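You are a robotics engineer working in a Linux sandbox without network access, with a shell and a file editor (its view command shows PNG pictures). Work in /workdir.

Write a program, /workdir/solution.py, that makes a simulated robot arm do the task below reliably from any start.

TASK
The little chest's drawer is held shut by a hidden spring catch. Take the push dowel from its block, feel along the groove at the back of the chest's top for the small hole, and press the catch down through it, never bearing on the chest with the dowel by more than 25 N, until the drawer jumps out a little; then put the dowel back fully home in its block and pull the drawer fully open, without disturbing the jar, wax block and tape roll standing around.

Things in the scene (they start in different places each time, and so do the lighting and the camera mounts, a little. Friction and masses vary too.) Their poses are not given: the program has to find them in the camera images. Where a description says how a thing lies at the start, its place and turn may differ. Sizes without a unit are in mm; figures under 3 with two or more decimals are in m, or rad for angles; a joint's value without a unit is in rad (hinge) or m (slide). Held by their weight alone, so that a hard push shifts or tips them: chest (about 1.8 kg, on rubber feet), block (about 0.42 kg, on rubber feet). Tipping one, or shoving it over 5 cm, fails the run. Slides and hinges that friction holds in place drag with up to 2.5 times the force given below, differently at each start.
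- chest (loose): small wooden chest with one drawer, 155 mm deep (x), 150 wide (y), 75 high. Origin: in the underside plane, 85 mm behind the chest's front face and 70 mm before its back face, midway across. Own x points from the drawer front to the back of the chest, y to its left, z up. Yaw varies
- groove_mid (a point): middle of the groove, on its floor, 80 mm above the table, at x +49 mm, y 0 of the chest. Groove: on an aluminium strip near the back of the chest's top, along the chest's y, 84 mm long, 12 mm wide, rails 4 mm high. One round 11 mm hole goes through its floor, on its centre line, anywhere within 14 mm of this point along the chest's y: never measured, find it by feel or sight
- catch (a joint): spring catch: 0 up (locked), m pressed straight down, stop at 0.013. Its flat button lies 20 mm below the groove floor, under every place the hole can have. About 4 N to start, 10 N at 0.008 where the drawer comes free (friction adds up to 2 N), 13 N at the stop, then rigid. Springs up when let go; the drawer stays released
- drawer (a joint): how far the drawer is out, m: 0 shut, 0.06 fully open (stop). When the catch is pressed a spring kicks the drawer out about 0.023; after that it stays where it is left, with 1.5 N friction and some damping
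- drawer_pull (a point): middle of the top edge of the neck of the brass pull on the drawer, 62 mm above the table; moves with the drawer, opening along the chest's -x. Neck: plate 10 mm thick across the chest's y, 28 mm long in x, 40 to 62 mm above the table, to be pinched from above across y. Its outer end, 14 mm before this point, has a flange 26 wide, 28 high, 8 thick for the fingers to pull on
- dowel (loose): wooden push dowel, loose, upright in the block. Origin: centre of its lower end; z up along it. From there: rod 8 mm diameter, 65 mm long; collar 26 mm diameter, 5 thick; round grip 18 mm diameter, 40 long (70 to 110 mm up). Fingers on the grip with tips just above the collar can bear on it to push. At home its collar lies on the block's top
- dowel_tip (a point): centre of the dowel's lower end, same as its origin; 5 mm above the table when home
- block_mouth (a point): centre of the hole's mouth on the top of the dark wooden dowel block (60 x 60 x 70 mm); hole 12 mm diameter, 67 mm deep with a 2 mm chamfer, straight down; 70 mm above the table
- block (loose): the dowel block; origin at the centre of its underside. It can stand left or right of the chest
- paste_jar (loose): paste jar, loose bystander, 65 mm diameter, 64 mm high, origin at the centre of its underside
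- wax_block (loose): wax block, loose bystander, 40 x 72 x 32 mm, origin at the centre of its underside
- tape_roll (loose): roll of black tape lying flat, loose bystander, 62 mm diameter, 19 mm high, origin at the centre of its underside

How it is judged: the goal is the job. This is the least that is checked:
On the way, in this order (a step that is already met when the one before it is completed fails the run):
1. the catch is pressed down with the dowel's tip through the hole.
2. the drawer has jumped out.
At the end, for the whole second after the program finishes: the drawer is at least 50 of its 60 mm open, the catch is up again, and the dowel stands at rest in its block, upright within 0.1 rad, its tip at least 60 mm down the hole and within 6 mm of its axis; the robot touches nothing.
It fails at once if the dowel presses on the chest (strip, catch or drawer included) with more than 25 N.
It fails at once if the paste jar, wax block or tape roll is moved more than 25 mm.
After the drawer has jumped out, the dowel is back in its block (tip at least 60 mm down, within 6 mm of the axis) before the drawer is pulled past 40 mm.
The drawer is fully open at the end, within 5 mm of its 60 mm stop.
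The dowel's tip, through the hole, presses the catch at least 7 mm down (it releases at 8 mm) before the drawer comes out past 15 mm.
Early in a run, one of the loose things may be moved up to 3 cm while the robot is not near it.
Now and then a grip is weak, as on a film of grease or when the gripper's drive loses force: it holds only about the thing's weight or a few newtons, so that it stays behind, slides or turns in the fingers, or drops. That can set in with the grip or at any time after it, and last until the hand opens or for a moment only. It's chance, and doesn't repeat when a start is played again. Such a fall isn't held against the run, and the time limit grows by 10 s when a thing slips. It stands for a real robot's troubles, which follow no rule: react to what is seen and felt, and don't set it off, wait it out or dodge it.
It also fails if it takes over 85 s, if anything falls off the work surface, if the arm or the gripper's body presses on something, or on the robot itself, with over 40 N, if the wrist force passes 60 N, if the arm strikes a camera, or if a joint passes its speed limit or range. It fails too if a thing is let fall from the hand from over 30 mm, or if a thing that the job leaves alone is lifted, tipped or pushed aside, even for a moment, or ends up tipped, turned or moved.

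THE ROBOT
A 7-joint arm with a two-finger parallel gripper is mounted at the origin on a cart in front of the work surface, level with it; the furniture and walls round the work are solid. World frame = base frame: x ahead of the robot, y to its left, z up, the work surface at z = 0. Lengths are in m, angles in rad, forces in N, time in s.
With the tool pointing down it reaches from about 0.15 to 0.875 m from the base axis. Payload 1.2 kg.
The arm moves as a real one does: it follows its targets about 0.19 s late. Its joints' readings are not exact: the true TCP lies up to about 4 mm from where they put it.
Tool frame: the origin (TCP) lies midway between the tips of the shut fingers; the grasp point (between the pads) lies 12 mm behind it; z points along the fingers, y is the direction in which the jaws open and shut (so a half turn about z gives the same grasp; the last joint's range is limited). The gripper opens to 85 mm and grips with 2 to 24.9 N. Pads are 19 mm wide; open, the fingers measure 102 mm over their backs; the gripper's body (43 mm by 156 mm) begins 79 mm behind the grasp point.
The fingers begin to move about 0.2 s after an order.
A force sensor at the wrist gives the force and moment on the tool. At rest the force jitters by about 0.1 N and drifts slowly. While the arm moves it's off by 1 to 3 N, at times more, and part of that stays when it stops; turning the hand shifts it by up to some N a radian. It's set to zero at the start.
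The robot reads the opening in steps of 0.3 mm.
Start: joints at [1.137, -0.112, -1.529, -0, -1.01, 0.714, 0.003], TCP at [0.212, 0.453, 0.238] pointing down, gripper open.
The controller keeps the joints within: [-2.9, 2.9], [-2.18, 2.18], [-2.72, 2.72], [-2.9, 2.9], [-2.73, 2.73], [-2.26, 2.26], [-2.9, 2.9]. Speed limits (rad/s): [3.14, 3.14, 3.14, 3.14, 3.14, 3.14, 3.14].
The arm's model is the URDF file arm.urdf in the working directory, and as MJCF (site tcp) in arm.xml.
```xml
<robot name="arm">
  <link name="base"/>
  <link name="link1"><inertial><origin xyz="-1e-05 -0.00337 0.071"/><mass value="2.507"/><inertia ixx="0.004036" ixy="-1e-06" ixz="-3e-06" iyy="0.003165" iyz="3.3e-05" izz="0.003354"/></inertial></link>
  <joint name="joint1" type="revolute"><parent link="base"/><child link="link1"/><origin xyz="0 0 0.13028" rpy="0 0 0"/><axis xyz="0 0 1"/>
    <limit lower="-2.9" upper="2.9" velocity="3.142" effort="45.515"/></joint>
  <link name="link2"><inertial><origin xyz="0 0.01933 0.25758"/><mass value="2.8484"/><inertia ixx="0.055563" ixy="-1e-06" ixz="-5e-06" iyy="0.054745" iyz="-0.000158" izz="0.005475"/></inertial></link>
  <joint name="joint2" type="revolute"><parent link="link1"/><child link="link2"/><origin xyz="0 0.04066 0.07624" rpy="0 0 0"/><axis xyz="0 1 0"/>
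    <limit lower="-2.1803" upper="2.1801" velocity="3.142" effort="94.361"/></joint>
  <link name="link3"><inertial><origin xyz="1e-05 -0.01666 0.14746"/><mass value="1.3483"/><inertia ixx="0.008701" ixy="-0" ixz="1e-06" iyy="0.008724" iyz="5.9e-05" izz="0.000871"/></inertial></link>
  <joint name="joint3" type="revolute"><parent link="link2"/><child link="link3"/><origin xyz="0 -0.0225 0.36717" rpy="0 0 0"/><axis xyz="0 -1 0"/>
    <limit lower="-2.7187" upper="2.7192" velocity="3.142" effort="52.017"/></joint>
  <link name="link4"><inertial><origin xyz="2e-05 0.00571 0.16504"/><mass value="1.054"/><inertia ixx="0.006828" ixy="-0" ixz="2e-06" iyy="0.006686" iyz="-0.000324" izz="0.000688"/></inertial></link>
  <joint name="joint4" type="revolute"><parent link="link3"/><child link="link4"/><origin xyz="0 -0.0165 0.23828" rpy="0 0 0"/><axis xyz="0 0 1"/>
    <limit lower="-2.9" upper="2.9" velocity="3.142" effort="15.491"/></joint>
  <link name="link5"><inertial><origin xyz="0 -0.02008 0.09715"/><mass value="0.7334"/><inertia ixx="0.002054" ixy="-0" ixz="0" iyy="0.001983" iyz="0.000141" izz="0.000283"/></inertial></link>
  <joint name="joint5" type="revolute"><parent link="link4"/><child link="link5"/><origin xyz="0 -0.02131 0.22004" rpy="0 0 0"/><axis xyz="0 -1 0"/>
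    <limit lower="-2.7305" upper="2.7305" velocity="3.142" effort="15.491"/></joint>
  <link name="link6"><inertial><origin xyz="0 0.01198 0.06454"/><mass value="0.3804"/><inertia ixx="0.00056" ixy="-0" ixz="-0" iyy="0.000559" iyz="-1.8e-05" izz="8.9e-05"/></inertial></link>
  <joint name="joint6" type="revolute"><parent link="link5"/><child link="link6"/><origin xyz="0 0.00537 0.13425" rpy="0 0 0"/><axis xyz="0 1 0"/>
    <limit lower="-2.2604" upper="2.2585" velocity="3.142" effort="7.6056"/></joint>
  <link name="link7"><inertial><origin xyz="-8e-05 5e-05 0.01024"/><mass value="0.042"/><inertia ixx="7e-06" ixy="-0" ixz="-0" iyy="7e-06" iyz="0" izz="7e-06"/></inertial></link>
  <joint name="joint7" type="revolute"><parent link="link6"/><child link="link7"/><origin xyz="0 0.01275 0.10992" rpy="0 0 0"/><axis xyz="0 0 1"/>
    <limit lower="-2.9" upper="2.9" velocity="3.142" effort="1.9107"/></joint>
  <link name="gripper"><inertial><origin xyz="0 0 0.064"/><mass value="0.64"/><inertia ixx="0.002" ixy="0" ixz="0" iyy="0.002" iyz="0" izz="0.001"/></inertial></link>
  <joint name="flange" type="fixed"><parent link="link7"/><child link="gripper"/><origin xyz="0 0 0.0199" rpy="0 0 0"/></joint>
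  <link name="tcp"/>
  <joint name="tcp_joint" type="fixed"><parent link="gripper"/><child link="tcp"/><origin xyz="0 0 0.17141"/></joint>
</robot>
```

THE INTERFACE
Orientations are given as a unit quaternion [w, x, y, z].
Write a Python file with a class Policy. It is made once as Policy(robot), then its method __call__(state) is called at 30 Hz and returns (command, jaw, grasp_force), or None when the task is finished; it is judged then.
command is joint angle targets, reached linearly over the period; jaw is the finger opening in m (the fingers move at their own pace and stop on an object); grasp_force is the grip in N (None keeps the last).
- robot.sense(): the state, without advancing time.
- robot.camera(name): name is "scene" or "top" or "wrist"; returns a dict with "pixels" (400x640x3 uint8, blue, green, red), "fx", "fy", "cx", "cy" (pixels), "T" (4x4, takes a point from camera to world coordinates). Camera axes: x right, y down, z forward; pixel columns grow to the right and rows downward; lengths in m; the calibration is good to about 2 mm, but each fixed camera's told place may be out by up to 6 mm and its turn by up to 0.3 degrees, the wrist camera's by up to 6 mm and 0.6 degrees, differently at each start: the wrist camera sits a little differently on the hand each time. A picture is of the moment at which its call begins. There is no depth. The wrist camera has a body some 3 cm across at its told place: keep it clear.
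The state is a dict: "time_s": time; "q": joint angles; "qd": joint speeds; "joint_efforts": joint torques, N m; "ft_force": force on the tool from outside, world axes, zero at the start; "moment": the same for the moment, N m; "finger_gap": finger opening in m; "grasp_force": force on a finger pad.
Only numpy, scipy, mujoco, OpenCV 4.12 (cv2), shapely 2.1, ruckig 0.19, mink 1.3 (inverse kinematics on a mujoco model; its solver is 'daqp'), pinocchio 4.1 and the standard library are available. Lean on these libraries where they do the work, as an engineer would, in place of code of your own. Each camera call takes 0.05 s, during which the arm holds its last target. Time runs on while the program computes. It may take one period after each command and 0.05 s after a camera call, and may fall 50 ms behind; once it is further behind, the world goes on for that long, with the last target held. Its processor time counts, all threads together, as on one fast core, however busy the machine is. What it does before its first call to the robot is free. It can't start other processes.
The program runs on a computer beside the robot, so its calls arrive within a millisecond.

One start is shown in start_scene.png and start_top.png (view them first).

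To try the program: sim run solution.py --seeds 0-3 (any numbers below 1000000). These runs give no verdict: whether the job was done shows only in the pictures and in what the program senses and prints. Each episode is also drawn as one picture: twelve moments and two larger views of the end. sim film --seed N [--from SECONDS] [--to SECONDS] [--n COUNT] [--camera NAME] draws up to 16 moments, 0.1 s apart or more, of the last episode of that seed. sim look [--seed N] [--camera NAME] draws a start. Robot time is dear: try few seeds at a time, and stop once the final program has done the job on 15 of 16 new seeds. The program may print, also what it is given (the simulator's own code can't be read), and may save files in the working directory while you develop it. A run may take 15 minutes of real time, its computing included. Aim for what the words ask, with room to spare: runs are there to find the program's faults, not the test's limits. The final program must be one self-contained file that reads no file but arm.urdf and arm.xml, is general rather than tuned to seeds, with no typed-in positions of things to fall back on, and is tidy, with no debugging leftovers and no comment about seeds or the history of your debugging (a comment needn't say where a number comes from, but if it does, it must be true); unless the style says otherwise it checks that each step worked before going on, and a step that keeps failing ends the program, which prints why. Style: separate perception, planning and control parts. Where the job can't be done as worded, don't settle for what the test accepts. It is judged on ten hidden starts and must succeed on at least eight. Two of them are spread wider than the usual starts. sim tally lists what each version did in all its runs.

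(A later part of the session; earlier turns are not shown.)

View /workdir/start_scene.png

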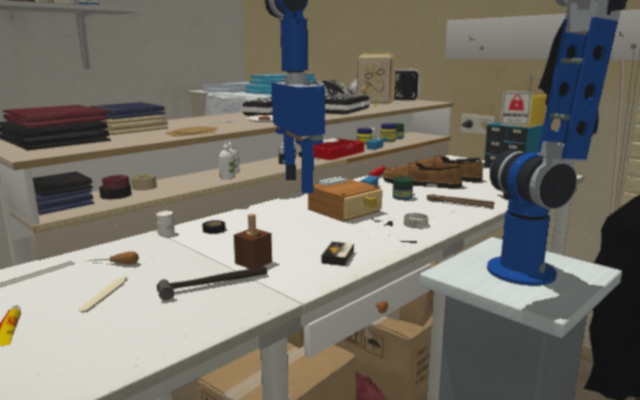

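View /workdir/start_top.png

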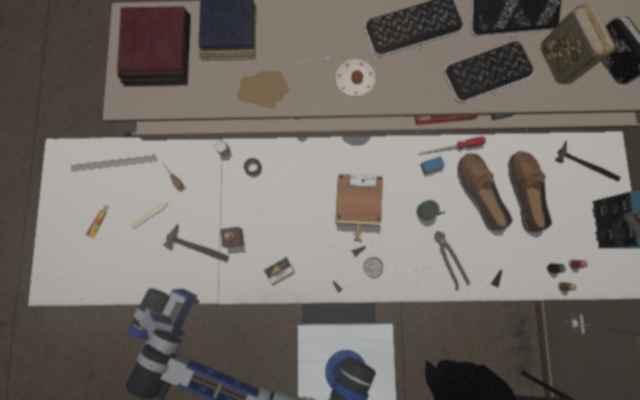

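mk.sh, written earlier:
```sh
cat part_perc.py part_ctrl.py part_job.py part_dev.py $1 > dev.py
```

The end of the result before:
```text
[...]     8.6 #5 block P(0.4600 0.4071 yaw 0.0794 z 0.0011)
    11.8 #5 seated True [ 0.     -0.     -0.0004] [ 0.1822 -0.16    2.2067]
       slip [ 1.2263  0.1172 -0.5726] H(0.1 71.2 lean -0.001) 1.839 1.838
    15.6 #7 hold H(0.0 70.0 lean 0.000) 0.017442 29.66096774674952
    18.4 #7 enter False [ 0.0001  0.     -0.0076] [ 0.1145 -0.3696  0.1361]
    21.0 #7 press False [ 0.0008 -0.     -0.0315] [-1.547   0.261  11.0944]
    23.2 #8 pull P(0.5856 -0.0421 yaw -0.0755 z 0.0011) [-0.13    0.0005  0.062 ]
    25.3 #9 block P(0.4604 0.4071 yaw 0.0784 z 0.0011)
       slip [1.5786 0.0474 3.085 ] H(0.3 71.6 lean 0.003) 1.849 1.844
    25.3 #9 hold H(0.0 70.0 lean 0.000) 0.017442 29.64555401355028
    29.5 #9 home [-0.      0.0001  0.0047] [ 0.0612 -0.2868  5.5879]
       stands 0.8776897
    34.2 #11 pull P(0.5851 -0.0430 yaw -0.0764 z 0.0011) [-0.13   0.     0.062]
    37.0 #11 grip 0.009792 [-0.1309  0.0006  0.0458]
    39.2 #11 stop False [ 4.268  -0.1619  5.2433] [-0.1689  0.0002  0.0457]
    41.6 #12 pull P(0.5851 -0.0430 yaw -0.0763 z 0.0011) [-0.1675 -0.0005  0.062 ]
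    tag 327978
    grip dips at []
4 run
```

```bash
cd /workdir; cat > hooks.py <<'E'
SC=SCEN
def tag(): return int(PICS[0]['pose'][0,3]*1e6) if PICS else 0
_hole=Job.hole
def hole(s):
    return _hole(s)+np.array(SC.get(tag(),{}).get('hole',[0,0,0]))@s.chest.axes().T
Job.hole=hole
_sb=Job.sight_block
def sb(s,h):
    v=yield from _sb(s,h)
    b=SC.get(tag(),{}).get('block')
    if b and h>.15: s.block=replace(s.block,x=s.block.x+b[0],y=s.block.y+b[1])
    return v
Job.sight_block=sb
_cmd=Arm.command
def cmd(s):
    q,j,f=_cmd(s); t=SC.get(tag(),{}).get('drop')
    if t and t<s.state['time_s']<t+.3: j=0.024
    return q,j,f
Arm.command=cmd
E
sed "s/SCEN/{307055:dict(hole=[0,.009,0],block=[.004,.004]),310818:dict(hole=[.003,-.004,0]),304764:dict(drop=13.6),327978:dict(drop=23.6)}/" hooks.py > h.py; sh mk.sh h.py;  sim run dev.py --seeds 14-17 | grep -v -e drawn -e printed -e ' hole P' -e survey -e ' cal '
```

```text
seed 14: ran (48.69 s, 0.07 s of it while the program computed)
  peaks (forces smoothed over 0.04 s; joint_speed as a share of its limit): {'wrist_N': 14.69, 'joint_speed': 0.78}
    8.4 #5 block P(0.6245 0.3600 yaw 0.1665 z 0.0005)
    11.6 #5 seated True [0.     0.0001 0.    ] [0.136  0.09   2.1506]
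       slip [ 2.456  -0.0427 12.9989] H(1.1 72.4 lean 0.013) 1.732 1.724
    15.1 #7 hold H(0.0 70.0 lean 0.000) 0.017442 31.64964367635548
    17.6 #7 enter True [0.     0.     0.0001] [ 0.0022 -0.0673  3.3041]
       slip [ 1.4154 -0.0288  5.9398] H(0.5 71.4 lean 0.006) 1.723 1.718
    17.6 #8 hold H(0.0 70.0 lean 0.000) 0.017442 31.944315880537033
    21.5 #8 felt [ 0.0026 -0.01   -0.002 ] [ 0.1675 -0.0236  0.0293]
    24.4 #8 press False [ 0.0033 -0.0096 -0.0311] [-1.992   0.3629 14.2887]
    26.6 #9 pull P(0.5892 0.0449 yaw 0.1732 z 0.0005) [-0.1305 -0.0005  0.062 ]
    28.5 #10 block P(0.6246 0.3604 yaw 0.1670 z 0.0005)
       slip [0.6204 0.1249 7.1109] H(0.8 70.6 lean 0.007) 1.710 1.705
    28.5 #10 hold H(0.0 70.0 lean 0.000) 0.017442 30.808790009468794
    30.7 #10 home [ 0.0003 -0.0006  0.0701] [ 0.2859 -0.4236  4.0158]
       slip [ 8.1404 -0.1857 -9.3482] H(-1.0 78.1 lean -0.009) 1.847 1.800
    30.7 #11 hold H(-1.0 78.1 lean -0.009) 0.017442 31.166039239615202
    35.7 #11 home [-0.0036 -0.0033 -0.0029] [-0.6354 -0.8149  3.494 ]
       stands 0.65603054
    40.1 #13 pull P(0.5889 0.0445 yaw 0.1753 z 0.0005) [-0.131  0.     0.062]
    42.9 #13 grip 0.009792 [-0.1319  0.0004  0.0463]
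    45.0 #13 stop False [1.83   0.5366 5.2905] [-0.1693  0.0002  0.0461]
    47.3 #14 pull P(0.5890 0.0443 yaw 0.1747 z 0.0005) [-0.168  0.     0.062]
    tag 307055
    grip dips at []
seed 15: ran (68.75 s, 0.08 s of it while the program computed)
  peaks (forces smoothed over 0.04 s; joint_speed as a share of its limit): {'wrist_N': 17.04, 'joint_speed': 0.57}
    8.3 #5 block P(0.4575 0.2375 yaw -0.1283 z 0.0009)
    11.6 #5 seated True [ 0.     -0.     -0.0002] [ 0.1298 -0.267   2.7393]
       slip [0.6149 0.1325 5.563 ] H(0.6 70.6 lean 0.006) 1.800 1.795
    14.9 #7 hold H(0.0 70.0 lean 0.000) 0.017442 32.171770847635344
    17.2 #7 enter True [0.     0.0003 0.0032] [-0.2154  0.0793  3.518 ]
       slip [ 1.0265  0.1093 -6.3165] H(-0.5 71.0 lean -0.006) 1.858 1.848
    17.2 #8 hold H(0.0 70.0 lean 0.000) 0.017442 32.53715409315191
    27.1 #8 felt [ 0.0014  0.0052 -0.0025] [-3.7326 -1.8356  3.242 ]
    28.8 #8 press True [ 0.0042  0.0046 -0.0206] [-6.91  -3.373 16.089]
    30.9 #9 pull P(0.6039 -0.0002 yaw -0.2319 z 0.0009) [-0.1085  0.      0.062 ]
       slip [  0.578    0.6431 -39.215 ] H(-2.9 70.5 lean -0.039) 1.856 1.832
    32.3 #10 hold H(-2.9 70.5 lean -0.039) 0.017442 26.740455105900764
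    34.5 #10 enter True [ 0.0003 -0.0014  0.0033] [-0.945  -0.0868  3.3565]
       slip [  0.5762   0.439  -20.855 ] H(-4.3 71.0 lean -0.060) 1.917 1.902
    34.5 #11 hold H(-2.9 70.5 lean -0.039) 0.017442 27.11895828600973
    37.1 #11 felt [-0.0006  0.0039 -0.0024] [-2.2146  1.5711 -0.6798]
    39.5 #11 press True [ 0.0021  0.0031 -0.0222] [-6.6934  1.0419 16.2217]
    41.7 #12 pull P(0.6039 -0.0003 yaw -0.2321 z 0.0009) [-0.1085  0.      0.062 ]
       slip [  0.245    0.6924 -38.6513] H(-5.7 70.6 lean -0.078) 1.872 1.860
    43.1 #13 hold H(-2.9 70.5 lean -0.039) 0.017442 26.81151207361836
    45.3 #13 enter True [0.0005 0.     0.0028] [-0.6291 -0.5927  3.277 ]
       slip [ -0.912    0.6514 -61.0129] H(-7.7 69.2 lean -0.100) 1.954 1.908
    45.3 #14 hold H(-7.7 69.2 lean -0.100) 0.017442 27.341477071749978
    55.4 #14 felt [ 0.0012  0.0052 -0.0023] [-0.8406 -0.5199  0.5004]
    57.2 #14 press True [ 0.0021  0.0046 -0.0207] [-6.1415 -0.6386 16.6227]
    59.4 #15 pull P(0.6039 -0.0003 yaw -0.2321 z 0.0009) [-0.1085  0.      0.062 ]
    60.8 #16 block P(0.4577 0.2371 yaw -0.1290 z 0.0009)
       slip [0.6931 0.2304 7.7236] H(-6.8 70.0 lean -0.093) 1.903 1.887
    60.8 #16 hold H(-7.7 69.2 lean -0.100) 0.017442 26.812713431936572
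    65.0 #16 home [0.0002 0.0001 0.0058] [-1.3186 -1.056   4.4766]
       stands 0.8683137
    Giving up: the drawer does not jump out.
    tag 310818
    grip dips at []
seed 16: ran (54.96 s, 0.51 s of it while the program computed)
  peaks (forces smoothed over 0.04 s; joint_speed as a share of its limit): {'wrist_N': 9.31, 'joint_speed': 0.57}
    8.2 #5 block P(0.3842 -0.2213 yaw 0.2760 z 0.0009)
    11.3 #5 seated True [-0.     -0.     -0.0001] [0.2012 0.3237 2.0751]
    The dowel has slipped out; looking for it.
       dowel [0.3002 0.3998 0.3924 0.3254 0.4057 0.6533 0.7745] 0.7892311811447144
    18.0 #8 found Dowel(tip=array([ 0.6042, -0.1364,  0.014 ]), axis=array([ 0.3254, -0.9403,  0.0995]))
    22.8 #8 reach False [-0.      0.     -0.0133] [-0.428   0.1845  0.0042]
    23.3 #8 fallen hold H(-89.2 -5.4 lean -1.470) 0.016524
    28.0 #8 laid True Dowel(tip=array([0.634 , 0.0013, 0.1005]), axis=array([-0.0822, -0.9915, -0.1004])) [-0.495  -0.3052  2.5679]
    32.7 #8 reach True [ 0.      0.0001 -0.0067] [-0.1921 -0.6271  3.2539]
    33.4 #8 fallen hold H(-75.4 49.2 lean -0.919) 0.017442
       slip [  -2.0212    0.3999 -231.0396] H(-84.2 30.5 lean -1.150) 3.449 3.287
    36.8 #9 hold H(-84.2 30.5 lean -1.150) 0.017442 23.776833491865546
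    39.1 #9 home [ 0.     -0.0008  0.0677] [-0.6657  1.6616  5.0621]
       slip [  0.0806  -0.7526 211.474 ] H(-75.0 46.2 lean -0.938) 3.535 3.360
    39.1 #10 hold H(-75.0 46.2 lean -0.938) 0.017442 23.78714532824233
    41.8 #10 home [0.0009 0.0046 0.0705] [-0.5004  0.4215  4.1936]
       slip [ 0.1648  0.4006 22.5884] H(-73.7 48.3 lean -0.916) 3.345 3.331
    41.8 #11 hold H(-75.0 46.2 lean -0.938) 0.017442 23.806564437691122
    44.1 #11 home [ 0.0002 -0.0055  0.0708] [-0.3301  0.8924  4.6602]
       slip [0.0676 0.2745 7.9249] H(-74.5 47.1 lean -0.930) 3.344 3.334
    44.1 #12 hold H(-75.0 46.2 lean -0.938) 0.017442 23.798577517736703
    46.4 #12 home [-0.0041  0.0022  0.0708] [-1.0869  1.023   4.1773]
       slip [ 0.2202  0.54   19.0987] H(-73.8 48.2 lean -0.919) 3.333 3.317
    46.4 #13 hold H(-75.0 46.2 lean -0.938) 0.017442 23.800810617394745
    48.7 #13 home [ 0.0051 -0.0029  0.0709] [-0.1225  0.2234  4.3656]
       slip [ 0.16    0.3293 20.7374] H(-73.8 48.1 lean -0.918) 3.379 3.364
    48.7 #14 hold H(-75.0 46.2 lean -0.938) 0.017442 23.783927529584616
    50.8 #14 home [-0.0041 -0.0025  0.0709] [-0.6767  1.1472  4.6513]
       slip [-0.0728  0.3937 17.5428] H(-73.8 47.8 lean -0.921) 3.341 3.330
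    50.8 #15 hold H(-75.0 46.2 lean -0.938) 0.017442 23.81231400417164
    53.1 #15 home [0.0051 0.0017 0.0707] [-0.4446  0.8516  4.3479]
       slip [ 0.1906  0.4102 17.9171] H(-74.0 48.0 lean -0.920) 3.358 3.345
    53.1 #16 hold H(-75.0 46.2 lean -0.938) 0.017442 23.800431608688086
    Giving up: the dowel does not go into its block.
    tag 304764
    grip dips at [13.9]
seed 17: ran (70.67 s, 0.47 s of it while the program computed)
  peaks (forces smoothed over 0.04 s; joint_speed as a share of its limit): {'wrist_N': 12.44, 'joint_speed': 0.78}
    8.6 #5 block P(0.4600 0.4071 yaw 0.0793 z 0.0011)
    11.8 #5 seated True [ 0.     -0.     -0.0004] [ 0.0706 -0.1431  2.0797]
       slip [0.8787 0.0776 0.2973] H(0.1 70.9 lean 0.000) 1.843 1.842
    15.6 #7 hold H(0.0 70.0 lean 0.000) 0.017442 29.64117033407092
    18.4 #7 enter False [ 0.0001  0.     -0.0076] [ 0.0709 -0.3272  0.063 ]
    21.0 #7 press False [ 0.0008 -0.     -0.0315] [-1.5733  0.0215 11.0983]
    23.2 #8 pull P(0.5856 -0.0421 yaw -0.0754 z 0.0011) [-0.13    0.0005  0.062 ]
    The dowel has slipped out; looking for it.
       dowel [0.5171 0.5357 0.5623 0.575  0.5079 0.5055 0.8279 0.8558] 0.8568756580352783
    27.8 #10 found Dowel(tip=array([0.5245, 0.1278, 0.0124]), axis=array([-0.015 ,  0.9995, -0.0267]))
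    34.4 #10 reach True [ 0.     -0.0001 -0.0092] [-0.5673 -0.218   4.8072]
    35.0 #10 fallen hold H(-88.1 -11.2 lean -1.597) 0.017442
    41.0 #10 laid True Dowel(tip=array([0.5607, 0.0217, 0.0946]), axis=array([-0.0788, -0.9919, -0.1   ])) [-0.6553  0.329   3.0568]
    45.7 #10 reach True [ 0.      0.0001 -0.0069] [-0.3597 -0.609   3.1246]
    46.4 #10 fallen hold H(-75.3 49.1 lean -0.919) 0.017442
       slip [-1.225  -0.6588  6.369 ] H(-74.4 48.3 lean -0.913) 3.757 3.698
    49.9 #11 hold H(-75.3 49.1 lean -0.919) 0.017442 23.861217008088715
    51.9 #11 home [ 0.0009 -0.      0.0694] [-0.8594  0.4284  4.1683]
       slip [-1.1897 -0.0287  4.0823] H(-74.2 48.7 lean -0.915) 3.726 3.650
    51.9 #12 hold H(-75.3 49.1 lean -0.919) 0.017442 23.882008989457972
    56.3 #12 home [-0.0042  0.0014  0.0043] [-2.1361 -0.0958  3.8663]
       stands 0.7576728
    61.9 #14 pull P(0.5850 -0.0430 yaw -0.0766 z 0.0011) [-0.1295  0.      0.062 ]
    64.8 #14 grip 0.009792 [-0.1304  0.0006  0.0458]
    67.0 #14 stop False [4.972  1.5697 5.0923] [-0.1684  0.0002  0.0457]
    69.3 #15 pull P(0.5851 -0.0430 yaw -0.0762 z 0.0011) [-0.1675  0.      0.062 ]
    tag 327978
    grip dips at [23.9]
4 run
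```

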